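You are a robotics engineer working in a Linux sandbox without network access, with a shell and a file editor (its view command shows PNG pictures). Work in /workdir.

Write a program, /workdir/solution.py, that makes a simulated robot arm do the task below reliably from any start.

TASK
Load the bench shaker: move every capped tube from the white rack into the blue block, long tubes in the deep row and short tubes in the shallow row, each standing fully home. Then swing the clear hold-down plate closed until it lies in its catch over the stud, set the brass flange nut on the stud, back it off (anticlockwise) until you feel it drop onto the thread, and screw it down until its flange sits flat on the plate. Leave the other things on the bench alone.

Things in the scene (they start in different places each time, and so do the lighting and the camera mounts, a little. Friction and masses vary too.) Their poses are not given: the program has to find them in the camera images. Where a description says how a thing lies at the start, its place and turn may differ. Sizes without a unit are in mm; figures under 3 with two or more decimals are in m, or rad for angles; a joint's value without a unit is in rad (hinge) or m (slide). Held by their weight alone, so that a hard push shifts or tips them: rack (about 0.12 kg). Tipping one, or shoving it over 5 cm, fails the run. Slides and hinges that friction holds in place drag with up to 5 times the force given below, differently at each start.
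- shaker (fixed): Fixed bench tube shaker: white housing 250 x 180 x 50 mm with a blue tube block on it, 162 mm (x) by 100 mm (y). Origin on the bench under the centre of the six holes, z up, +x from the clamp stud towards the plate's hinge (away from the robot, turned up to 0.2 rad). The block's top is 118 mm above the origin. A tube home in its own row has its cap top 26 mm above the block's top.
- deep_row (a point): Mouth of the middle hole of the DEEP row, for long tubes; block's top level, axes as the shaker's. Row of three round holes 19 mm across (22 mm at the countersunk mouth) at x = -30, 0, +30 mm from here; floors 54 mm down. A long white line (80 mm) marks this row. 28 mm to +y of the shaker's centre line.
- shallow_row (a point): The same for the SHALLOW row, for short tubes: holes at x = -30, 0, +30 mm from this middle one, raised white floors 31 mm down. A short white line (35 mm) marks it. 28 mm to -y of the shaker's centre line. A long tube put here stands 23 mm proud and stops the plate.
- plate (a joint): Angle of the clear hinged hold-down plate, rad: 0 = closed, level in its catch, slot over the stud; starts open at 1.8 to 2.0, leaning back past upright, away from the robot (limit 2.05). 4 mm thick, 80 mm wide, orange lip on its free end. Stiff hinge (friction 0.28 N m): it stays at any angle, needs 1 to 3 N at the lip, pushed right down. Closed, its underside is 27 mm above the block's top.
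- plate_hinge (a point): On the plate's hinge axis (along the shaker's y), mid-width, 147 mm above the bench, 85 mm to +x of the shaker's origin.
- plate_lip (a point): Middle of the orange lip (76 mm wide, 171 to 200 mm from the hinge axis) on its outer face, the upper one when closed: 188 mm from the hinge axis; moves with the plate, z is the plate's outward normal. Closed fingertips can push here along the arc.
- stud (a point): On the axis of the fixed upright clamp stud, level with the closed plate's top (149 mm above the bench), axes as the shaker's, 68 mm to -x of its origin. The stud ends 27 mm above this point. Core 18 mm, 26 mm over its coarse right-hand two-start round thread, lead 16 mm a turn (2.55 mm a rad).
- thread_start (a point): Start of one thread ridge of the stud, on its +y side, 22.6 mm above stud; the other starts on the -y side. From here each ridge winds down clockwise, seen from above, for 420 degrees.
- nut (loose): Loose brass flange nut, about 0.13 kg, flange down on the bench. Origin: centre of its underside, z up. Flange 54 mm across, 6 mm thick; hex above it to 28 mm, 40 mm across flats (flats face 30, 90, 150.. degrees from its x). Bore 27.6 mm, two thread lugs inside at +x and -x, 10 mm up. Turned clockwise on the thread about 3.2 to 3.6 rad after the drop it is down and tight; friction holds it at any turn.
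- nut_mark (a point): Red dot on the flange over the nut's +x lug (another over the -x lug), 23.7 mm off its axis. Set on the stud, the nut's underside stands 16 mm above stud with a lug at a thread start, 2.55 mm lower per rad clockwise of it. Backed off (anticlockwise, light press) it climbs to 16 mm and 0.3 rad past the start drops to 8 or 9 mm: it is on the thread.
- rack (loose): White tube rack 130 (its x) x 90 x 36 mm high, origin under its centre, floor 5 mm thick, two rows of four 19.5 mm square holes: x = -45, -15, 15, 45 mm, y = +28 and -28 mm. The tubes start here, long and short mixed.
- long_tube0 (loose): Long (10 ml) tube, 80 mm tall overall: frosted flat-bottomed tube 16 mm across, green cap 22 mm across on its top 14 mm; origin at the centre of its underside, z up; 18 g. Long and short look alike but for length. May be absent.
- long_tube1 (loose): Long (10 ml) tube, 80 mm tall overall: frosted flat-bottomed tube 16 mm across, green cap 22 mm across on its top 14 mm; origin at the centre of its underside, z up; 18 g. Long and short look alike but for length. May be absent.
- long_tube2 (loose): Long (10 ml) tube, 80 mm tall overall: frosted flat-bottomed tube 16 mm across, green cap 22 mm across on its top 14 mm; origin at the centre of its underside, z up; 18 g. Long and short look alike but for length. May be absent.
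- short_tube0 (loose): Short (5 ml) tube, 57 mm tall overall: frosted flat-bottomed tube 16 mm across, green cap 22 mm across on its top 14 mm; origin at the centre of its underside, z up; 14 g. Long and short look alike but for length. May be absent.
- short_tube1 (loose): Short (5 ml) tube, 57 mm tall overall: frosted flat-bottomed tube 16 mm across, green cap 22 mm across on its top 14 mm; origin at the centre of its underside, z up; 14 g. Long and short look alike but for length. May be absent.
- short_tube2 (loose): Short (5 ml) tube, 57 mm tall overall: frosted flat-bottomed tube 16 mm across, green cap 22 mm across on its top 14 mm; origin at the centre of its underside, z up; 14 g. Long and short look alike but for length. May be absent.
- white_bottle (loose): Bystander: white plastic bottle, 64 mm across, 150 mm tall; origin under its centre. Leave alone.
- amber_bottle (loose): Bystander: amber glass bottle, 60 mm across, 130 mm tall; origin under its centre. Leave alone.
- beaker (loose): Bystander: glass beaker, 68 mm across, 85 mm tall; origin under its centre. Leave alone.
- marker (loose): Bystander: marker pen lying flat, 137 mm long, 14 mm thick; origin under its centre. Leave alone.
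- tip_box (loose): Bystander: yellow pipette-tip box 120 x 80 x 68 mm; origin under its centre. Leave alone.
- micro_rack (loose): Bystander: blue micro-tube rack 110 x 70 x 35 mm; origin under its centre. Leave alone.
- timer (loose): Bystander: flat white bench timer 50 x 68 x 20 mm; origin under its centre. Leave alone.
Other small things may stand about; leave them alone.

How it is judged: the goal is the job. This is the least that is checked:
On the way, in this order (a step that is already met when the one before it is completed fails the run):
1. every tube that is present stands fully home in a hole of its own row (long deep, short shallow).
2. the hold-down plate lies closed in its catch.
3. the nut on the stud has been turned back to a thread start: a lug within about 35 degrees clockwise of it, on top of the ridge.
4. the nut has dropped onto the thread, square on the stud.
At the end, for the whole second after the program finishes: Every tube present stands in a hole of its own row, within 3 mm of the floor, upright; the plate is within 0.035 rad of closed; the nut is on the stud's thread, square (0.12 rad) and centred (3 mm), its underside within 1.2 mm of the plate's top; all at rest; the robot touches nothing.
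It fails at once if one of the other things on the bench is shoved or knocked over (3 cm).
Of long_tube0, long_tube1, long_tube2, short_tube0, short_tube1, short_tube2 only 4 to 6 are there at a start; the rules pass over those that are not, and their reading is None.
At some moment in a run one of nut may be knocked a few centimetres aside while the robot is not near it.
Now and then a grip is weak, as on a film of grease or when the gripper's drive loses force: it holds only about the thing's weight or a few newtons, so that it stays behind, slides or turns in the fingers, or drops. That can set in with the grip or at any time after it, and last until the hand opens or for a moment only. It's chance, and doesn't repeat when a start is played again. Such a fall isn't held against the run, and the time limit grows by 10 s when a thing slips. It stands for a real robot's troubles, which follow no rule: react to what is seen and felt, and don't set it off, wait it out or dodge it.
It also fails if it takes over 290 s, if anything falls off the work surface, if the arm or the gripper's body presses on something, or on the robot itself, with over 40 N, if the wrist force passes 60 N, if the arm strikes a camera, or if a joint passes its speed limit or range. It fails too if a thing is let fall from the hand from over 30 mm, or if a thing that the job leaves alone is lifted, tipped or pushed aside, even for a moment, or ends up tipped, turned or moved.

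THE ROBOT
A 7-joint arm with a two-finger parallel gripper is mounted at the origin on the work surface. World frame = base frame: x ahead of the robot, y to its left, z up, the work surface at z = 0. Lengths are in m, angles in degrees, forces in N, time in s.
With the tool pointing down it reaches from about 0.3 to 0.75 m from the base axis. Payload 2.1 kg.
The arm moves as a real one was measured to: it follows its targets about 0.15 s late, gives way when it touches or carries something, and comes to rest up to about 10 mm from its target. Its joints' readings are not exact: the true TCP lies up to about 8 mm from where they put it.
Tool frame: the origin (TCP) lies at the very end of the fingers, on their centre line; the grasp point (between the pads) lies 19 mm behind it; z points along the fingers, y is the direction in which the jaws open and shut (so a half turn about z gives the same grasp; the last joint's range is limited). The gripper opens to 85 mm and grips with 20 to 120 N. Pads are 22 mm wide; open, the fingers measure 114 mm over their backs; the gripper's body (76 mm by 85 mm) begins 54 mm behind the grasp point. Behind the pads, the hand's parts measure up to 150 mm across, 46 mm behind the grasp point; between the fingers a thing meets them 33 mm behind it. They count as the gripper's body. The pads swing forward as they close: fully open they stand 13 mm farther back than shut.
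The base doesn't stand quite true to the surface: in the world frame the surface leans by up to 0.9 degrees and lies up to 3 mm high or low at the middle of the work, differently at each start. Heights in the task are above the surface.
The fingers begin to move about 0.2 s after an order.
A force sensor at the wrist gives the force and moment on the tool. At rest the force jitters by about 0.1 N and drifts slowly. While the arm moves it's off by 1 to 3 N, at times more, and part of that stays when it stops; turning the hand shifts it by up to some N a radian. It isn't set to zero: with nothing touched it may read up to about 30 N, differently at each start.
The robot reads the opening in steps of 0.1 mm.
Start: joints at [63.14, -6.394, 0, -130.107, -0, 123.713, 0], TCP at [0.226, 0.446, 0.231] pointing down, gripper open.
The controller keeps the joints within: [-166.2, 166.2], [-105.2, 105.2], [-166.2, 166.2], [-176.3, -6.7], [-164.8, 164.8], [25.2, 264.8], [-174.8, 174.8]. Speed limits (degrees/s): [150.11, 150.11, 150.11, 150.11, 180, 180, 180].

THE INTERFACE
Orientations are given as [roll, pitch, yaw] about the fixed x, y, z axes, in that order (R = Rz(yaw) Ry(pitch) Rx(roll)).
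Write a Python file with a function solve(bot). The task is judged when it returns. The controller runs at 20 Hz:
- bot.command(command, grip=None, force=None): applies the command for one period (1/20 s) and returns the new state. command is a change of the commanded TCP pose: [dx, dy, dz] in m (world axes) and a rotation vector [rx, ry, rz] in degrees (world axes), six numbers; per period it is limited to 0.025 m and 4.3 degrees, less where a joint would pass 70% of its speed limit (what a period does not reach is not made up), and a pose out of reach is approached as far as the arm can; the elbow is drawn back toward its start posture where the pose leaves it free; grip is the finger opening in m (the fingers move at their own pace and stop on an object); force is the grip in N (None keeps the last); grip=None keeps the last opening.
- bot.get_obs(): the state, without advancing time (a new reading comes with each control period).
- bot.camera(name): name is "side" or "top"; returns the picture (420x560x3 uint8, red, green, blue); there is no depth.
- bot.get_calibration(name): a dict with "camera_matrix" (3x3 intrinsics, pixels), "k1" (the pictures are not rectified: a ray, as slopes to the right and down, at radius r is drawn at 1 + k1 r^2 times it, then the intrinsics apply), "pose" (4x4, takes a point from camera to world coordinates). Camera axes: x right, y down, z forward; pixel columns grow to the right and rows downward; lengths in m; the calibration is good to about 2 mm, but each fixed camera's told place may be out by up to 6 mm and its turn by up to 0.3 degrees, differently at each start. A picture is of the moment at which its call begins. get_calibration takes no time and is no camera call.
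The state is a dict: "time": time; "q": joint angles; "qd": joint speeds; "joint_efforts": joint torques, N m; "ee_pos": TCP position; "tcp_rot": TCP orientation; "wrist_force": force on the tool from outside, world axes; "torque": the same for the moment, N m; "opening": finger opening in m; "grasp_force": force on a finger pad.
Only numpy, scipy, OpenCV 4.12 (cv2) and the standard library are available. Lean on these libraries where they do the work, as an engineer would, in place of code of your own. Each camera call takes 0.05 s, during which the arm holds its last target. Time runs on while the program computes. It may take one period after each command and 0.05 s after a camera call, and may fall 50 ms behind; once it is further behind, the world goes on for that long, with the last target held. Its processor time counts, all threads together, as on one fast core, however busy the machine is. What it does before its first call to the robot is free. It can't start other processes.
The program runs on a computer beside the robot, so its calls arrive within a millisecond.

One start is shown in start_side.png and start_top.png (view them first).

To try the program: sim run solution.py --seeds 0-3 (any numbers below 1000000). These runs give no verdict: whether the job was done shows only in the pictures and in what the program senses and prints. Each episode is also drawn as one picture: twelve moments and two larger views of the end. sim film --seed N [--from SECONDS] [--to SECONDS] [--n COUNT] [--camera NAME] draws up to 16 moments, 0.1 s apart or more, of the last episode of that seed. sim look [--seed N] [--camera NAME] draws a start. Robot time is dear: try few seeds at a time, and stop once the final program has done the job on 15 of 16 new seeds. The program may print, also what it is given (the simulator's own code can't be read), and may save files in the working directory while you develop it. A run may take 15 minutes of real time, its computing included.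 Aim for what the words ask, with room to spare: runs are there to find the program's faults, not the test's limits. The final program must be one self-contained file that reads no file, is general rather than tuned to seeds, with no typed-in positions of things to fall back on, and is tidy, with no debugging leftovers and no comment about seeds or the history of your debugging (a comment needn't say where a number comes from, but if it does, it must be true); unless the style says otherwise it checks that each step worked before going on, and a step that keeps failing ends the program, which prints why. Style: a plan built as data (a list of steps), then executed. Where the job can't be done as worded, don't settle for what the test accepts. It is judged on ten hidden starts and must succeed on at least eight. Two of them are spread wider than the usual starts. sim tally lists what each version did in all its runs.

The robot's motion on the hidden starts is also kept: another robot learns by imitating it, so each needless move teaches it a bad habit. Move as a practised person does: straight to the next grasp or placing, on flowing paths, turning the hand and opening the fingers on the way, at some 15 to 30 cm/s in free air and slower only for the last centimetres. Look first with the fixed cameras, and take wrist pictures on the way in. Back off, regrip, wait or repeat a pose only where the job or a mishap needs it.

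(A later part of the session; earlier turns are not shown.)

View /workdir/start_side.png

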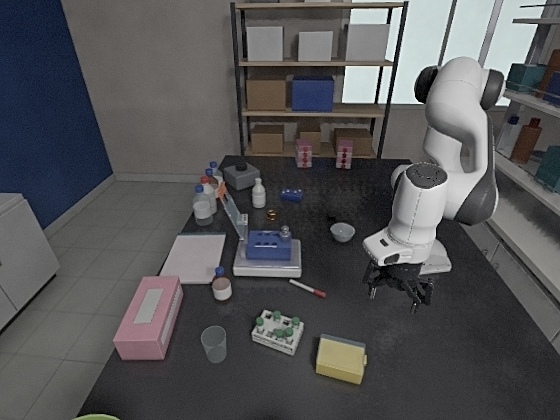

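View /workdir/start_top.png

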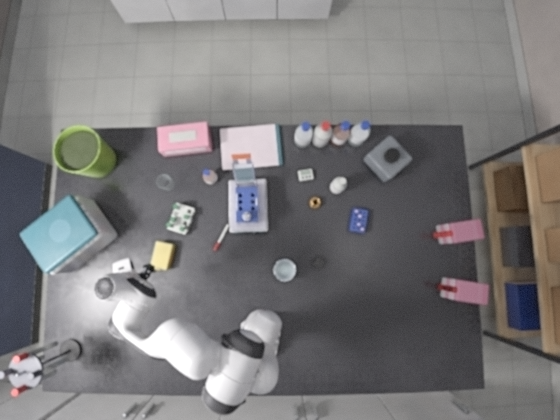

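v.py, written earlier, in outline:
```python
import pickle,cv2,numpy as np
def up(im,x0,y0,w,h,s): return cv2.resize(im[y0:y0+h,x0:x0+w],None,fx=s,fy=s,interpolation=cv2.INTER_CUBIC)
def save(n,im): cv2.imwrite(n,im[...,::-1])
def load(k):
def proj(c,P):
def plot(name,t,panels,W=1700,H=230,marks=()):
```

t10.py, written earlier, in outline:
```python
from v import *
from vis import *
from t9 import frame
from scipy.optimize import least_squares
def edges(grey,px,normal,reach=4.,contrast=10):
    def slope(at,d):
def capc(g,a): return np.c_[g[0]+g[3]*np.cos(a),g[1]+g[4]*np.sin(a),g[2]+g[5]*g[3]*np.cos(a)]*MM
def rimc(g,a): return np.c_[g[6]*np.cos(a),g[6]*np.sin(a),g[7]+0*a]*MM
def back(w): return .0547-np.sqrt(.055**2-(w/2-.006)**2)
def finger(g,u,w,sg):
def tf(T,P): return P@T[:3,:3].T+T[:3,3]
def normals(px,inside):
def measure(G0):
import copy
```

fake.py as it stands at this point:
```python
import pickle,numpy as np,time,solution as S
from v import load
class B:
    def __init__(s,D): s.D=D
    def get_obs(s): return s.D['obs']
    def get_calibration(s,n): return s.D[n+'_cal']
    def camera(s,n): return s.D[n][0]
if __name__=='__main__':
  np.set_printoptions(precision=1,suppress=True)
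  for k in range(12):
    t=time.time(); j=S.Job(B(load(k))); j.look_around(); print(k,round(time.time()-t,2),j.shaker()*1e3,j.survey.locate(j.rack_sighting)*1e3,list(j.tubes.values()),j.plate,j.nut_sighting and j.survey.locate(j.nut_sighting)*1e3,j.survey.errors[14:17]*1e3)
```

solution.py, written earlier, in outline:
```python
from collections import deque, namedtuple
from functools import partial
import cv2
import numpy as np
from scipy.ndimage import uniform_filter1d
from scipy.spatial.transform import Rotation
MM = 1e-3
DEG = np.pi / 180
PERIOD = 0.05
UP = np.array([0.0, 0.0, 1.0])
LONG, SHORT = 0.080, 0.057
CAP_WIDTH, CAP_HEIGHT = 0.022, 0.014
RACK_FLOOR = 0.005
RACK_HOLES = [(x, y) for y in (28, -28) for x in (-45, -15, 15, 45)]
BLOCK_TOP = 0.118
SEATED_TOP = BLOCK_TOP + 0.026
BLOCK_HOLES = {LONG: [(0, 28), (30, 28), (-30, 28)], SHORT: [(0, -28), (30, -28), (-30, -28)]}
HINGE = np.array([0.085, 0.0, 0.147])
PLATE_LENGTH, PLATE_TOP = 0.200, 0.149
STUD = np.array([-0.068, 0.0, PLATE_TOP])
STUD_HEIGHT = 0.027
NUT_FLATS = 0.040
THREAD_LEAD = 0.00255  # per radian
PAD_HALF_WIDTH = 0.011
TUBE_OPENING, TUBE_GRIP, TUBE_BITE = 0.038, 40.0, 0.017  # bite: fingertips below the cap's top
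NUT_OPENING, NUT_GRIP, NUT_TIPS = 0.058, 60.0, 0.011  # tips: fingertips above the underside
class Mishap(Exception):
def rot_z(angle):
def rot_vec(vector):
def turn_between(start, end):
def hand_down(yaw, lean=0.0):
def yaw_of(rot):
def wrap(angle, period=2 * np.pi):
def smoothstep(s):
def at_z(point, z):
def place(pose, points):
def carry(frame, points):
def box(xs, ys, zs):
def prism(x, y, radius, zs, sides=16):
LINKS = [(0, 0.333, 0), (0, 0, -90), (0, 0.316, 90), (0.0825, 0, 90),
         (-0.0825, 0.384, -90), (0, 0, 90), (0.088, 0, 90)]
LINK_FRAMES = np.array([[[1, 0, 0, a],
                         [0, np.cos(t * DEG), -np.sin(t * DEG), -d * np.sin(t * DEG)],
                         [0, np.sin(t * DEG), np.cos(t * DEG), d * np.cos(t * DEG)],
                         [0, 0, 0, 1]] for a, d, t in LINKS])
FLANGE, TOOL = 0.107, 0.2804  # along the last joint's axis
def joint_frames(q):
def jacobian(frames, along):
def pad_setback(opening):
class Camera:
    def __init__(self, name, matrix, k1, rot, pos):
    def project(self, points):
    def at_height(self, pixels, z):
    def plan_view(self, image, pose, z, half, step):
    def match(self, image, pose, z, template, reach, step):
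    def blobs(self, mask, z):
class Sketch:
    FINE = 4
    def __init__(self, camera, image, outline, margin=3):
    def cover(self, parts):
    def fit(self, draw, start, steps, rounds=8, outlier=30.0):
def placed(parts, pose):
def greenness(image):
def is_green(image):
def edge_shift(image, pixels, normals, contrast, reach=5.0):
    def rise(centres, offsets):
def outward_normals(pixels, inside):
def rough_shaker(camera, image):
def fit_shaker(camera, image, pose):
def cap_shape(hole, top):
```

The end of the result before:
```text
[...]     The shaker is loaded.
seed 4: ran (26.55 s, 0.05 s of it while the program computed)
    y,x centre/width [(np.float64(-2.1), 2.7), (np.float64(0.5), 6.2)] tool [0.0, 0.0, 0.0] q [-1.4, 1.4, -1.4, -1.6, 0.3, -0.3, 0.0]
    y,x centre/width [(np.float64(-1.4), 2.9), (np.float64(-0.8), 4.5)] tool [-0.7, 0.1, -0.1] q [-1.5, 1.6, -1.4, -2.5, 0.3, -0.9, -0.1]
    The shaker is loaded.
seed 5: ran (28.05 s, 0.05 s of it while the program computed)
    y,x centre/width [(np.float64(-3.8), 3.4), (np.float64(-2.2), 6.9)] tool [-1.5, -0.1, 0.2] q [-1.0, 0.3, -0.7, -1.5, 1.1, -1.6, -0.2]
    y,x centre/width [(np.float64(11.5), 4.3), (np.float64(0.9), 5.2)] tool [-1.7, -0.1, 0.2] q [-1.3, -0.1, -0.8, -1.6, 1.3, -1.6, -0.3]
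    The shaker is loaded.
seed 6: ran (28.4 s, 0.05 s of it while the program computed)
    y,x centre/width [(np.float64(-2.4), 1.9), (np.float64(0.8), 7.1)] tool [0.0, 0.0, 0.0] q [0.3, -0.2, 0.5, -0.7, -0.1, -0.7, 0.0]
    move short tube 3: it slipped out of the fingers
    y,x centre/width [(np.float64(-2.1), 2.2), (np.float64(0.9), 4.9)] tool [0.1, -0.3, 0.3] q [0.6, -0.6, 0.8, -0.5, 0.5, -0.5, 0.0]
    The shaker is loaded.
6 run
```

```bash
cd /workdir; cat > ba.py <<'E'
from v import *
import solution as S, glob, copy, sys
from solution import *
from t10 import edges, normals
from fake import B
np.set_printoptions(precision=2,suppress=True,linewidth=220)
names='cx cy cz rx ry slope rimr rimz finw fint tip sag12 sag34 sag567 fs cxs cys k1s ft cxt cyt k1t bsx bsy btx bty rsy rty'.split()+['m%d'%i for i in range(17)]+['q%d'%i for i in range(7)]+['toolx','tooly']
G0=np.r_[-.5,1.7,-70.8,32.2,31.6,10,43.9,99,9.75,7.6,1,1.1,1.8,1.1,np.zeros(14+24+2)]
def capc(g,a): return np.c_[g[0]+g[3]*np.cos(a),g[1]+g[4]*np.sin(a),g[2]+g[5]*np.cos(a)]*MM
def rimc(g,a): return np.c_[g[6]*np.cos(a),g[6]*np.sin(a),g[7]+0*a]*MM
def finger(g,u,w,sg): return np.c_[u[:,0]*g[8]*MM,sg*(w/2+u[:,1]*g[9]*MM),-pad_setback(w)-u[:,2]*MM]
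def gather(f):
    D=pickle.load(open(f,'rb')); d={'obs':D['P'][0][1]}
    for n,o,im in D['P'][:2]: d[n]=[im]; d[n+'_cal']=D['cal'][n]
    j=Job(B(d)); pairs=[]; st=j.survey.same_thing
    j.survey.same_thing=lambda a,b,c:(pairs.append((a,b)),st(a,b,c))
    j.look_around(); sv=j.survey; M=[]
    for n,o,im in D['P'][1:]:
        r=reading_of(o); im=np.float32(im); grey=im.mean(2); c=sv.camera(n); T6=sv.wrist(r); T7=sv.hand(r)
        if n=='top':
            sv.watch_wrist_cap(im,r)
            a=np.radians(np.arange(50,311,13)); px=c.project(carry(T6,capc(G0,a))); nr=normals(px,c.project(carry(T6,G0[:3]*MM)))
            m,ok=edges(grey,px,nr,contrast=6)
            if ok.sum()>12: M.append(('cap',n,r,a[ok],m[ok],nr[ok]))
        elif r.pos[1]>-.12 and r.time>1:
            sv.watch_wrist_rim(im,r)
            d=T6[:3,:3].T@(c.pos-T6[:3,3]); a=np.arctan2(d[1],d[0])+np.radians(np.arange(-70,71,7))
            px=c.project(carry(T6,rimc(G0,a))); nr=-normals(px,c.project(carry(T6,np.array([0,0,.1]))))
            m,ok=edges(grey,px,nr,contrast=15)
            if ok.sum()>12: M.append(('rim',n,r,a[ok],m[ok],nr[ok]))
            if r.pos[2]<.135 and r.opening>.03 and r.pos[1]>.12:
                d=T7[:3,:3].T@(c.pos-T7[:3,3]); sg=np.sign(d[1]); w=r.opening; U=[]
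                cen=c.project(carry(T7,finger(G0,np.array([[0,.5,8.]]),w,sg)))
                for sx in (-1,1): U.append(np.array([[sx,0 if sx*d[0]>0 else 1,h] for h in (2,5,8,11,14)],float))
                U.append(np.array([[x,1,0] for x in (-.6,-.3,0,.3,.6)],float))
                nr=np.vstack([normals(c.project(carry(T7,finger(G0,u,w,sg))),cen) for u in U]); U=np.vstack(U)
                m,ok=edges(grey,c.project(carry(T7,finger(G0,U,w,sg))),nr,contrast=25)
                if ok.sum()>9: M.append(('fin',n,r,(U[ok],w,sg),m[ok],nr[ok]))
    touch=[];wig=[]; at=lambda t:min(D['L'],key=lambda l:abs(l['time']-t))
    for i,n in enumerate(D['N']):
        if n[0]=='touch': touch.append(reading_of(n[1]))
        if n[0]=='wig':
            sink=D['N'][i-1]; hold=[m for m in D['N'][:i] if m[0]=='take_hold'][-1]; l=at(sink[1]); L=LONG if hold[4][1][2]>50 else SHORT
            p=rot_z(-j.shaker()[2])@(l['aim']-j.on_shaker([0,0,0]))/MM; hole=min(BLOCK_HOLES[L],key=lambda h:np.hypot(*(p[:2]-h)))
            if np.hypot(*(p[:2]-hole))>7: continue
            g=at(hold[2]); p=rot_z(-j.rack_sighting.yaw)@(g['pos']-at_z(sv.locate(j.rack_sighting),0))/MM; rh=min(RACK_HOLES,key=lambda h:np.hypot(*(p[:2]-h)))
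            wig.append((reading_of(g),rh,reading_of(l),l['aim']-l['pos'],hole,reading_of(at(sink[2])),L))
    return sv,pairs,M,touch,wig,f
NS=24
SD=np.r_[([0.003]*3+[0.002]*3+[0.0005])*2,.0018,.007,.007,[.0025]*7]
def res(z,G,r,use=('cap','rim','fin'),truth=True):
    sv,pairs,M,touch,wig,f=r; x=np.zeros(30); x[:24]=(z+G[28:52])*SD; x[24:27]=np.r_[G[52],G[53],G[10]-1]*MM
    sv.SAG=np.array([G[11],G[11],G[12],G[12],G[13],G[13],G[13]])*1e-4; C={}
    for i,n in enumerate(('side','top')):
        c=C[n]=sv.camera(n,x); c.matrix[[0,1],[0,1]]*=1+G[14+4*i]*1e-3; c.matrix[:2,2]+=G[15+4*i:17+4*i]; c.k1+=G[17+4*i]*1e-3
    loc=lambda s:C[s.camera].at_height(s.pixel,s.height)[:2]
    out=[z]; bs=loc(pairs[0][0])+G[22:24]*MM; bt=loc(pairs[0][1])+G[24:26]*MM; rs=loc(pairs[1][0])+[0,G[26]*MM]; rt=loc(pairs[1][1])+[0,G[27]*MM]
    out+=[(bs-bt)/[.0009,.0012],(rs-rt)/[.0013,.0016]]
    sh=np.r_[(bs+bt)/2,(pairs[0][0].yaw+pairs[0][1].yaw)/2]; tr=[]
    for t in touch: tr.append([(sv.hand(t,x)[2,3]-.118)/.0004])
    for g,rh,l,d,hole,e,L in wig:
        h=carry(np.linalg.inv(sv.hand(g,x)),place(np.r_[rs,pairs[1][0].yaw],np.r_[rh,5]*MM))*[1,0,1]
        gap=carry(sv.hand(l,x),h)+d-place(sh,np.r_[hole,0]*MM)
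        tr.append(np.r_[gap[:2]/[.001,.0007],np.clip((carry(sv.hand(e,x),h)[2]-SEATED_TOP+L)/.0006,-4,4)])
    if truth: out+=tr
    k=sum(map(len,out))
    for kind,n,rd,a,m,nr in M:
        if kind not in use: continue
        P=carry(sv.hand(rd,x),finger(G,*a)) if kind=='fin' else carry(sv.wrist(rd,x),(capc if kind=='cap' else rimc)(G,a))
        out.append(((C[n].project(P)-m)*nr).sum(1)/.9)
    return np.concatenate(out),k,tr
def solve_ba(R,GS,G=None,its=3,**kw):
    free=np.flatnonzero(GS); G=G0.copy() if G is None else G.copy(); Z=np.array([r[0].errors[:24]/SD*.5 for r in R]); cost=0
    for _ in range(its):
        H=np.diag(1/GS[free]**2); b=-(G-G0)[free]/GS[free]**2; keep=[]; cost=(((G-G0)[free]/GS[free])**2).sum()
        for z,r in zip(Z,R):
            e,k,_=res(z,G,r,**kw); w=1/np.sqrt(1+(e/.6)**2*(_ is not None)); w[:k]=1/np.sqrt(1+(e[:k]/3)**2)
            Jz=np.stack([res(z+d,G,r,**kw)[0]-e for d in np.eye(NS)*.01],1)/.01*w[:,None]
            Jg=np.stack([res(z,G+d,r,**kw)[0]-e for d in np.eye(len(G))[free]*.01]+[0*e],1)[:,:-1]/.01*w[:,None]; e=e*w; cost+=e@e
            A=np.linalg.inv(Jz.T@Jz); Bm=Jz.T@Jg; H+=Jg.T@Jg-Bm.T@A@Bm; b+=-Jg.T@e+Bm.T@A@Jz.T@e; keep.append((A,Bm,Jz.T@e))
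        dG=np.linalg.solve(H,b) if len(free) else np.zeros(0); G[free]+=dG
        for z,(A,Bm,g) in zip(Z,keep): z-=A@(g+Bm@dG)
    if len(free): print('cost',round(cost,1),' '.join('%s=%.2f(%.2f)'%(names[i],G[i],s) for i,s in zip(free,np.sqrt(np.diag(np.linalg.inv(H))))))
    return G,Z
if __name__=='__main__':
    R=[gather(f) for f in sorted(glob.glob('d/wig*.pkl'))+sorted(glob.glob('d/cal*.pkl'))]
    R2=[]
    for r in R[:6]:
        c=R[6+int(r[5][5])]; R2.append((r[0],r[1],r[2]+c[2],c[3],r[4],r[5]))
    R=R2+[R[6],R[13]]; pickle.dump(R,open('d/ba.pkl','wb'))
    geo=np.r_[3,3,5,2,2,3,2,3,1,2,3,1,1,1,np.zeros(40)]
    for label,idx,s in (('geo',[],0),('intr',range(14,22),[4,1,1,10]*2),('marks',range(22,28),1.),('camera means',range(28,42),1),('joint means',range(45,52),1.5),('tool',[52,53],3)):
        GS=geo.copy(); GS[list(idx)]=s; print(label); G,Z=solve_ba(R,GS); print('  zmean',Z.mean(0)); print('  truth',np.mean([t for z,r in zip(Z,R) for t in res(z,G,r)[2] if len(t)==3],0))
E
time python3 ba.py
```

```text
Traceback (most recent call last):
  File "/workdir/ba.py", line 90, in <module>
    R=R2+[R[6],R[13]]; pickle.dump(R,open('d/ba.pkl','wb'))
                       ~~~~~~~~~~~^^^^^^^^^^^^^^^^^^^^^^^^^
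AttributeError: Can't get local object 'gather.<locals>.<lambda>'

real	0m7.815s
user	0m7.778s
sys	0m0.479s
```

```bash
cd /workdir; sed -i 's/j.look_around(); sv=j.survey;/j.look_around(); sv=j.survey; del sv.same_thing;/' ba.py; time OMP_NUM_THREADS=1 python3 ba.py
```

```text
geo
cost 379.9 cx=0.05(0.65) cy=3.11(0.38) cz=-69.62(1.76) rx=32.26(0.31) ry=31.56(0.10) slope=9.84(0.79) rimr=43.89(0.25) rimz=97.44(0.76) finw=9.78(0.17) fint=6.01(0.39) tip=1.17(0.74) sag12=0.95(0.23) sag34=2.23(0.46) sag567=1.44(0.98)
  zmean [-0.56  0.17  0.42 -0.37 -0.31 -0.04 -0.06  0.12 -0.06 -0.4  -0.39  0.11 -0.3   0.08 -0.07  0.8   0.08 -0.04  0.27  0.2  -0.45  0.52 -0.51 -0.08]
  truth [-0.02 -0.58  0.52]
intr
cost 369.1 cx=0.66(0.70) cy=2.79(0.42) cz=-65.95(2.42) rx=32.33(0.31) ry=31.59(0.10) slope=9.99(0.80) rimr=43.92(0.26) rimz=96.88(0.81) finw=9.78(0.18) fint=6.08(0.47) tip=0.79(0.78) sag12=1.11(0.25) sag34=2.37(0.51) sag567=1.42(0.98) fs=-1.59(1.89) cxs=0.03(0.32) cys=0.42(0.29) k1s=0.96(7.90) ft=3.75(1.81) cxt=-0.56(0.32) cyt=-0.14(0.32) k1t=2.11(2.38)
  zmean [-0.48 -0.14  0.1   0.02 -0.08 -0.1  -0.01  0.09  0.23 -0.05  0.08 -0.02 -0.11  0.01 -0.06  0.65  0.05 -0.09  0.28  0.12 -0.44  0.42 -0.49 -0.07]
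  truth [-0.05 -0.4   0.43]
marks
cost 363.5 cx=-0.75(0.74) cy=2.43(0.47) cz=-71.49(1.83) rx=32.26(0.31) ry=31.52(0.10) slope=9.93(0.79) rimr=43.86(0.25) rimz=97.82(0.84) finw=9.73(0.18) fint=6.51(0.56) tip=1.05(0.75) sag12=1.08(0.23) sag34=2.12(0.48) sag567=1.42(0.98) bsx=-0.49(0.42) bsy=-1.31(0.76) btx=0.45(0.54) bty=-1.45(0.54) rsy=1.04(0.78) rty=-1.02(0.79)
  zmean [-0.5   0.06  0.28 -0.34 -0.39  0.   -0.04  0.01 -0.16 -0.28 -0.11  0.12 -0.1   0.05 -0.08  0.61  0.08 -0.2   0.31 -0.02 -0.44  0.32 -0.51 -0.08]
  truth [-0.02 -0.2   0.36]
camera means
cost 369.5 cx=1.04(0.87) cy=3.08(0.47) cz=-66.17(2.49) rx=32.32(0.31) ry=31.61(0.11) slope=9.93(0.79) rimr=43.93(0.26) rimz=97.16(0.90) finw=9.80(0.17) fint=5.88(0.40) tip=1.14(0.83) sag12=0.88(0.26) sag34=2.37(0.51) sag567=1.35(0.98) m0=-0.79(0.46) m1=0.14(0.43) m2=0.46(0.54) m3=-0.37(0.50) m4=-0.93(0.61) m5=0.18(0.58) m6=-0.13(0.99) m7=0.23(0.57) m8=0.11(0.46) m9=-0.82(0.69) m10=-0.54(0.50) m11=0.04(0.62) m12=-0.34(0.58) m13=0.23(0.98)
  zmean [-0.12 -0.02  0.06  0.   -0.06  0.03 -0.02  0.   -0.01 -0.12 -0.11  0.01 -0.03  0.03  0.03  0.76  0.03 -0.04  0.22  0.17 -0.41  0.38 -0.4  -0.06]
  truth [-0.07 -0.38  0.47]
joint means
cost 363.4 cx=-0.45(0.70) cy=1.65(0.61) cz=-69.97(1.82) rx=32.38(0.31) ry=31.52(0.10) slope=10.12(0.80) rimr=43.80(0.25) rimz=98.27(0.86) finw=9.78(0.17) fint=6.30(0.41) tip=0.98(0.81) sag12=0.75(0.30) sag34=1.23(0.56) sag567=1.11(0.99) q0=-0.41(0.66) q1=0.52(0.70) q2=0.22(0.67) q3=-0.96(0.73) q4=2.84(0.91) q5=-1.66(0.79) q6=-0.57(1.48)
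  zmean [-0.39  0.06  0.29 -0.35  0.01 -0.1  -0.04  0.07 -0.11 -0.4  -0.23  0.09 -0.11  0.08  0.04  0.83  0.1  -0.02  0.03  0.01 -0.05  0.18 -0.11 -0.03]
  truth [ 0.1  -0.31  0.52]
tool
cost 349.4 cx=-0.12(0.65) cy=1.98(0.46) cz=-69.09(1.79) rx=32.24(0.30) ry=31.55(0.10) slope=10.03(0.79) rimr=43.87(0.25) rimz=99.68(0.84) finw=9.93(0.17) fint=4.42(0.46) tip=2.08(0.79) sag12=0.94(0.23) sag34=1.55(0.47) sag567=0.97(0.99) toolx=-2.15(0.37) tooly=-2.54(0.56)
  zmean [-0.18  0.27  0.31 -0.34  0.13 -0.15 -0.06 -0.01 -0.16 -0.3  -0.06 -0.08  0.21  0.06  0.05  0.8  -0.01 -0.18  0.14 -0.15 -0.22  0.02  0.05  0.  ]
  truth [-0.15 -0.07  0.5 ]

real	0m35.326s
user	0m34.915s
sys	0m0.335s
```

```bash
cd /workdir; (cat solution.py; echo "TAG='spin'"; cat hook.py; cat <<'E'
def feel(self,target,rot,speeds,mouth,seat,limit):
    arm=self.arm; above=-(rot@self.held()); R=rot_z(self.shaker()[2])
    c=at_z(target(),mouth-.008)+above+R@[0,-.0027,0]
    arm.travel([at_z(c,c[2]+.011)],lambda:c,rot,[.02,.02],[.002])
    for yaw in (0,80,155,0,-80,-155):
        new=rot_z(yaw*DEG)@rot
        if yaw or arm.now.time>12:
            arm.travel([],lambda:c,new,[.02],[],turning=(0,1))
        for i in range(8): arm.step(c,new)
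        REC.camera('side')
        arm.tare(); res=[]
        for ax in (1,0):
            w=[]
            for sg in (1,-1):
                for i in range(40):
                    arm.step(arm.aim+R[:,ax]*sg*.0004,new,np.array([0,0,1,1,1,1.]),twist=np.r_[R[:,ax]*sg*.008,0,0,0])
                    p=_loc(self,self.held_at()); f=arm.push@R[:,ax]
                    if -sg*f>1.2: break
                w.append(p[ax])
            res.append((float(round(np.mean(w)-_loc(self,target())[ax],1)),round(w[0]-w[1],1)))
            c=c+R[:,ax]*(np.mean(w)-_loc(self,arm.aim+new@self.held()*0+c-arm.aim+new@self.held())[ax])*MM; arm.relax()
            for i in range(6): arm.step(c,new)
        print(yaw,'y,x centre/width',res,_r(self.held()),_r(self.survey.errors[24:27]))
    arm.sink([(h+above[2],s) for h,s in speeds][:],limit,1,lambda:True) if 0 else None
    raise SystemExit
Job.feel_for_seat=feel
_mp=make_plan
make_plan=lambda j:[_mp(j)[0]]
E
cat rec.py) > e5.py; sim run e5.py --seeds 4-5 | grep -E "seed|centre|:"|grep -v File
```

```text
seed 4: ran (44.45 s, 0.05 s of it while the program computed)
  peaks (forces smoothed over 0.04 s; joint_speed as a share of its limit): {'wrist_N': 6.24, 'joint_speed': 0.43}
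  printed:
    0 y,x centre/width [(-2.2, 2.8), (0.9, 6.2)] [-0.4, -0.0, 62.4] [0.0, 0.0, 0.0]
    80 y,x centre/width [(-2.2, 4.1), (1.5, 0.7)] [-0.4, -0.0, 62.4] [0.0, 0.0, 0.0]
    155 y,x centre/width [(-4.1, 0.9), (0.8, 3.5)] [-0.4, -0.0, 62.4] [0.0, 0.0, 0.0]
    0 y,x centre/width [(-2.2, 2.7), (1.0, 6.9)] [-0.4, -0.0, 62.4] [0.0, 0.0, 0.0]
    -80 y,x centre/width [(-2.6, 5.8), (4.1, 2.2)] [-0.4, -0.0, 62.4] [0.0, 0.0, 0.0]
    -155 y,x centre/width [(-3.8, 0.8), (6.2, 2.4)] [-0.4, -0.0, 62.4] [0.0, 0.0, 0.0]
    Traceback (most recent call last):
seed 5: ran (46.25 s, 0.05 s of it while the program computed)
  peaks (forces smoothed over 0.04 s; joint_speed as a share of its limit): {'wrist_N': 4.3, 'joint_speed': 0.43}
  printed:
    0 y,x centre/width [(-3.9, 3.4), (-2.0, 6.9)] [-0.3, 0.0, 63.2] [-1.5, -0.1, 0.2]
    80 y,x centre/width [(-4.0, 6.0), (-1.4, 3.7)] [-0.3, 0.0, 63.2] [-1.5, -0.1, 0.2]
    155 y,x centre/width [(-4.9, 3.3), (0.6, 5.8)] [-0.3, 0.0, 63.2] [-1.5, -0.1, 0.2]
    0 y,x centre/width [(-4.3, 1.6), (1.0, 4.2)] [-0.3, 0.0, 63.2] [-1.5, -0.1, 0.2]
    -80 y,x centre/width [(-4.2, 4.5), (1.5, 0.7)] [-0.3, 0.0, 63.2] [-1.5, -0.1, 0.2]
    -155 y,x centre/width [(-4.1, 0.9), (4.2, 2.4)] [-0.3, 0.0, 63.2] [-1.5, -0.1, 0.2]
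    Traceback (most recent call last):
seed 4 drawn, picture: /workdir/pics/film_39_4.png
seed 5 drawn, picture: /workdir/pics/film_39_5.png
```

```bash
cd /workdir; cat > ba2.py <<'E'
from ba import *
R=pickle.load(open('d/ba.pkl','rb'))
geo=np.r_[3,3,5,2,2,3,2,3,1,2,3,.5,.5,0,np.zeros(40)]
for label,ex in (('q56',{49:6,50:6}),('q56+marks',{49:6,50:6,**{i:.8 for i in range(22,28)}}),('q56+marks+toolx',{49:6,50:6,52:3,**{i:.8 for i in range(22,28)}}),('+intr',{49:6,50:6,52:3,14:3,18:3,**{i:.8 for i in range(22,28)}})):
    GS=geo.copy()
    for i,s in ex.items(): GS[i]=s
    print(label); G,Z=solve_ba(R,GS); print('  zmean',Z.mean(0),'\n  zrms ',np.sqrt((Z**2).mean(0)))
    for use in (('cap','rim','fin'),('cap','rim')):
        _,Z=solve_ba(R,0*GS,G,use=use,truth=False)
        T=np.array([t for z,r in zip(Z,R) for t in res(z,G,r)[2] if len(t)==3])*[1,.7,.6]; U=np.array([t for z,r in zip(Z,R) for t in res(z,G,r)[2] if len(t)==1])*.4
        print('  ',use,T.mean(0),T.std(0),U.mean().round(2),U.std().round(2))
E
OMP_NUM_THREADS=1 python3 ba2.py
```

```text
q56
cost 358.5 cx=-0.62(0.70) cy=1.00(0.63) cz=-69.50(1.75) rx=32.45(0.31) ry=31.50(0.10) slope=10.27(0.81) rimr=43.75(0.25) rimz=99.13(0.81) finw=9.79(0.17) fint=6.30(0.41) tip=1.45(0.74) sag12=0.92(0.22) sag34=1.62(0.38) q4=4.28(1.03) q5=-2.64(0.80)
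  zmean [-0.33  0.11  0.26 -0.39  0.05 -0.1  -0.04  0.02 -0.14 -0.37 -0.15 -0.01  0.06  0.07  0.1   0.8   0.08 -0.18  0.16 -0.16 -0.18  0.02 -0.02 -0.02] 
  zrms  [0.63 0.7  0.55 0.93 0.97 0.61 0.1  0.83 0.72 0.68 0.68 0.55 0.77 0.1  0.73 1.04 0.29 0.34 0.38 0.33 0.46 0.53 0.53 0.06]
   ('cap', 'rim', 'fin') [ 0.24 -0.26  0.74] [0.81 1.26 1.16] -0.0 0.67
   ('cap', 'rim') [ 0.13 -0.45  0.72] [0.84 1.24 1.17] 0.01 0.61
q56+marks
cost 349.5 cx=-1.29(0.77) cy=1.02(0.66) cz=-71.02(1.82) rx=32.41(0.32) ry=31.47(0.10) slope=10.27(0.82) rimr=43.71(0.25) rimz=99.36(0.89) finw=9.77(0.17) fint=6.54(0.55) tip=1.42(0.75) sag12=0.99(0.22) sag34=1.56(0.38) bsx=-0.18(0.42) bsy=-0.78(0.66) btx=0.56(0.51) bty=-0.27(0.57) rsy=0.79(0.65) rty=-0.74(0.67) q4=3.99(1.25) q5=-2.55(0.83)
  zmean [-0.35  0.06  0.17 -0.35 -0.01 -0.02 -0.03 -0.05 -0.21 -0.27 -0.02  0.05  0.04  0.05  0.08  0.62  0.07 -0.22  0.18 -0.18 -0.17  0.02 -0.02 -0.02] 
  zrms  [0.63 0.69 0.52 0.92 0.93 0.61 0.09 0.83 0.74 0.62 0.67 0.56 0.77 0.08 0.76 0.85 0.23 0.37 0.39 0.35 0.46 0.52 0.56 0.06]
   ('cap', 'rim', 'fin') [ 0.27 -0.18  0.  ] [0.81 1.21 1.27] -0.08 0.69
   ('cap', 'rim') [ 0.16 -0.38 -0.02] [0.85 1.2  1.27] -0.07 0.63
q56+marks+toolx
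cost 345.0 cx=-0.30(0.83) cy=1.62(0.69) cz=-70.02(1.85) rx=32.27(0.31) ry=31.51(0.10) slope=10.33(0.81) rimr=43.66(0.25) rimz=99.79(0.90) finw=9.84(0.17) fint=5.64(0.63) tip=2.24(0.80) sag12=0.97(0.22) sag34=1.69(0.39) bsx=-0.08(0.43) bsy=-1.04(0.67) btx=0.78(0.51) bty=-0.71(0.60) rsy=0.88(0.65) rty=-0.67(0.67) q4=2.46(1.36) q5=1.09(1.51) toolx=-2.04(0.70)
  zmean [-0.24  0.2   0.24 -0.44  0.07  0.03 -0.04 -0.03 -0.2  -0.2  -0.07  0.   -0.02  0.03  0.02  0.63  0.07 -0.17  0.12 -0.15 -0.23  0.01 -0.    0.  ] 
  zrms  [0.59 0.7  0.55 0.95 0.9  0.61 0.1  0.84 0.7  0.61 0.74 0.54 0.78 0.08 0.78 0.86 0.22 0.34 0.37 0.34 0.46 0.56 0.51 0.04]
   ('cap', 'rim', 'fin') [ 0.37 -0.35 -0.04] [0.83 1.28 1.25] -0.11 0.65
   ('cap', 'rim') [ 0.31 -0.51 -0.06] [0.83 1.28 1.26] -0.13 0.63
+intr
cost 342.8 cx=-0.20(0.83) cy=1.76(0.71) cz=-68.45(2.46) rx=32.27(0.31) ry=31.52(0.10) slope=10.35(0.82) rimr=43.75(0.26) rimz=99.33(0.95) finw=9.84(0.17) fint=5.68(0.63) tip=2.23(0.81) sag12=1.05(0.22) sag34=1.63(0.40) fs=-2.01(1.68) ft=1.64(1.81) bsx=-0.11(0.43) bsy=-0.97(0.67) btx=0.90(0.52) bty=-0.76(0.60) rsy=0.72(0.67) rty=-0.48(0.68) q4=2.12(1.38) q5=1.16(1.54) toolx=-2.09(0.72)
  zmean [-0.21 -0.07  0.19 -0.41  0.14  0.05 -0.01 -0.1  -0.19 -0.1  -0.07 -0.01  0.02  0.01  0.    0.6   0.07 -0.13  0.12 -0.11 -0.2   0.01 -0.    0.  ] 
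  zrms  [0.57 0.68 0.52 0.94 0.93 0.6  0.09 0.85 0.69 0.59 0.74 0.53 0.77 0.07 0.79 0.83 0.22 0.32 0.37 0.32 0.44 0.56 0.51 0.04]
   ('cap', 'rim', 'fin') [ 0.4  -0.34 -0.11] [0.85 1.29 1.22] -0.11 0.67
   ('cap', 'rim') [ 0.35 -0.5  -0.13] [0.84 1.29 1.23] -0.12 0.65
```

```bash
cd /workdir; cat > ba3.py <<'E'
from ba import *
R=pickle.load(open('d/ba.pkl','rb'))
GS=np.r_[3,3,5,2,2,3,2,3,0,0,1.5,.5,.5,0,np.zeros(40)]; GS[[49,50]]=6; GS[[23,26,27]]=.8
G,Z=solve_ba(R,GS,use=('cap','rim'),its=4)
_,Z=solve_ba(R,0*GS,G,use=('cap','rim'),truth=False)
print(np.array([t for z,r in zip(Z,R) for t in res(z,G,r)[2] if len(t)==3])*[1,.7,.6])
E
OMP_NUM_THREADS=1 python3 ba3.py; python3 - <<'E'
from v import *
import glob
np.set_printoptions(precision=1,suppress=True,linewidth=200)
for k,a,b in ((2,5.55,6.05),(1,5.9,6.4)):
    for l in pickle.load(open(f'd/run{k}.pkl','rb'))['L']:
        if a<l['time']<b: print(k,round(l['time'],2),l['pos']*1e3,l['wrist_force']-l['zero'],(l['torque'])*100)
for f in sorted(glob.glob('d/wig*')+glob.glob('d/run*')+glob.glob('d/spin*')):
    D=pickle.load(open(f,'rb')); L=D['L']; H=[n[2] for n in D['N'] if n[0]=='take_hold']
    for h in H:
        s=[]
        for l in L:
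            if l['time']>=h:
                if l['grip']: break
                s.append(l)
        sq=np.array([l['grasp_force'] for l in s]); op=np.array([l['opening'] for l in s])*1e3
        if len(s) and (sq.min()<25 or np.ptp(op)>.35):
            i=np.argmax((sq<25)|(abs(op-op[0])>.25)); print(f,h,'at +%.2f'%(s[i]['time']-h),'z',s[i]['pos'][2].round(3),'\n ',sq[max(i-1,0):i+14],'\n ',op[max(i-1,0):i+14],op[-1])
E
```

```text
cost 304.0 cx=-0.10(0.85) cy=1.61(0.69) cz=-69.61(1.85) rx=32.34(0.31) ry=31.52(0.10) slope=10.25(0.81) rimr=43.59(0.26) rimz=99.46(0.87) tip=1.87(0.74) sag12=0.94(0.22) sag34=1.73(0.39) bsy=-0.71(0.68) rsy=0.81(0.65) rty=-0.63(0.66) q4=3.14(1.14) q5=-0.45(1.70)
[[-1.02  0.74  1.53]
 [ 0.42 -0.66  2.4 ]
 [ 1.09 -1.8  -1.6 ]
 [ 0.76 -1.88 -1.72]
 [ 0.61 -1.88 -0.28]
 [ 0.78  0.9   0.47]
 [-0.22  1.45  0.08]
 [-1.05 -1.88 -1.55]
 [ 1.08  0.06  0.13]
 [ 1.43 -1.14 -0.45]]
2 5.56 [562.5  18.2 183.4] [-0.2  0.9  0.8] [20.6 -8.9 -1.2]
2 5.61 [562.6  18.1 182.1] [0.  0.8 0.8] [22.  -9.8  0.5]
2 5.66 [562.6  18.  180.9] [0.  0.4 0.6] [12.5 -6.2  0.7]
2 5.71 [562.4  17.9 179.5] [0.6 0.4 0.8] [19.2 -6.9  0.2]
2 5.76 [562.2  17.8 177.9] [-0.3 -0.4  6.4] [ 0.2 16.7  0.8]
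2 5.81 [562.6  17.7 177. ] [-0.5  0.3  5.8] [17.2 17.   0.9]
2 5.86 [563.2  17.6 177.2] [-0.7  0.   7.3] [18.3 16.8  0.6]
2 5.91 [563.4  17.6 177.1] [-0.6  0.1  7.3] [13.9 17.9  0.7]
2 5.96 [563.3  17.6 177. ] [-0.8  0.5  7.4] [25.7 16.2  0.3]
2 6.01 [563.3  17.5 176.9] [-0.7  0.4  7.5] [25.3 17.   0.8]
1 5.95 [565.6  -7.7 182.2] [-0.3  0.9  0. ] [ -0.5   2.8 -11.9]
1 6.0 [565.4  -7.7 180.8] [-1.6  0.2  6.8] [ -3.6  29.7 -12.1]
1 6.05 [565.2  -7.7 179.3] [-0.7  0.5  5.5] [ -2.9  31.5 -11.4]
1 6.1 [565.9  -7.6 179.2] [-0.6  0.5  6.3] [ -9.3  27.1 -11.1]
1 6.15 [566.1  -7.6 179.1] [-0.9  0.8  6.7] [  5.   34.3 -11.1]
1 6.2 [566.1  -7.7 179.1] [-1.   0.8  7.4] [  2.4  33.6 -10.3]
1 6.25 [566.1  -7.7 179. ] [-1.   0.7  7.7] [ -2.9  33.4 -11.2]
1 6.3 [566.1  -7.7 178.9] [-0.9  0.5  7.2] [ -3.7  32.6 -11.1]
1 6.35 [566.1  -7.7 178.9] [-1.   0.5  6.7] [ -7.2  31.7 -11.2]
d/run1.pkl 48.95 at +1.90 z 0.235 
  [59.5 64.9 50.1 33.  31.6 31.1 31.1 31.  31.  31.  31.  31.  31.  31.  31. ] 
  [39.9 38.4 38.8 39.2 39.2 39.2 39.2 39.2 39.2 39.2 39.2 39.2 39.2 39.2 39.2] 39.501000000000005
d/run1.pkl 60.9 at +0.50 z 0.154 
  [62.8 47.5 12.7 10.   9.5  9.3  9.1  9.2  9.3  9.2  9.1  9.2 60.2 60.4 61. ] 
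  [38.8 39.1 39.8 39.9 40.  40.3 40.7 41.  41.4 41.9 42.3 42.7 41.  40.8 40.8] 40.830999999999996
d/run2.pkl 24.2083 at +2.90 z 0.156 
  [39.4 20.5  3.6  1.3  1.  39.3 39.1 39.  39.  39.1 39.5 39.6 39.6 39.6 39.6] 
  [19.8 20.3 21.5 21.8 21.8 19.8 19.7 19.6 19.6 19.6 19.6 19.6 19.6 19.6 19.6] 19.551000000000002
d/run3.pkl 2.15 at +0.50 z 0.082 
  [39.1 13.   2.1  1.3 38.3 39.1 39.  39.  39.  39.  39.1 39.1 39.1 39.1 39.1] 
  [19.6 20.7 21.7 21.8 19.3 18.9 18.8 18.8 18.8 18.8 18.8 18.8 18.8 18.8 18.8] 18.753000000000004
d/wig3.pkl 2.15 at +2.20 z 0.238 
  [39.1 13.1  4.7  3.5  3.4  3.4  3.4  3.4  3.4  3.4  3.4  3.4  3.4  3.4  3.4] 
  [19.6 20.7 21.5 21.7 21.7 21.7 21.7 21.7 21.7 21.7 21.7 21.7 21.7 21.7 21.7] 19.551000000000002
d/wig3.pkl 21.15 at +0.20 z 0.045 
  [39.1 13.1  2.1  1.2  0.9  0.5  0.4  0.   0. ] 
  [19.7 20.7 21.7 21.8 21.8 21.8 21.5 15.2  7. ] 7.049
d/wig5.pkl 15.35 at +0.20 z 0.045 
  [39.1 13.   4.4  3.4  3.3  3.3  3.3  3.3  3.3  3.3  3.3  3.3  3.3  3.3  3.3] 
  [19.7 20.7 21.5 21.7 21.7 21.7 21.7 21.7 21.7 21.7 21.7 21.7 21.7 21.7 21.7] 20.216
d/wig6.pkl 15.1 at +0.20 z 0.045 
  [39.  12.9  2.   0.4  0.4  0.3  0.1  0.   0.   0. ] 
  [19.7 20.7 21.8 21.9 21.9 21.9 21.9 21.1 16.9  8.8] 8.778
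```

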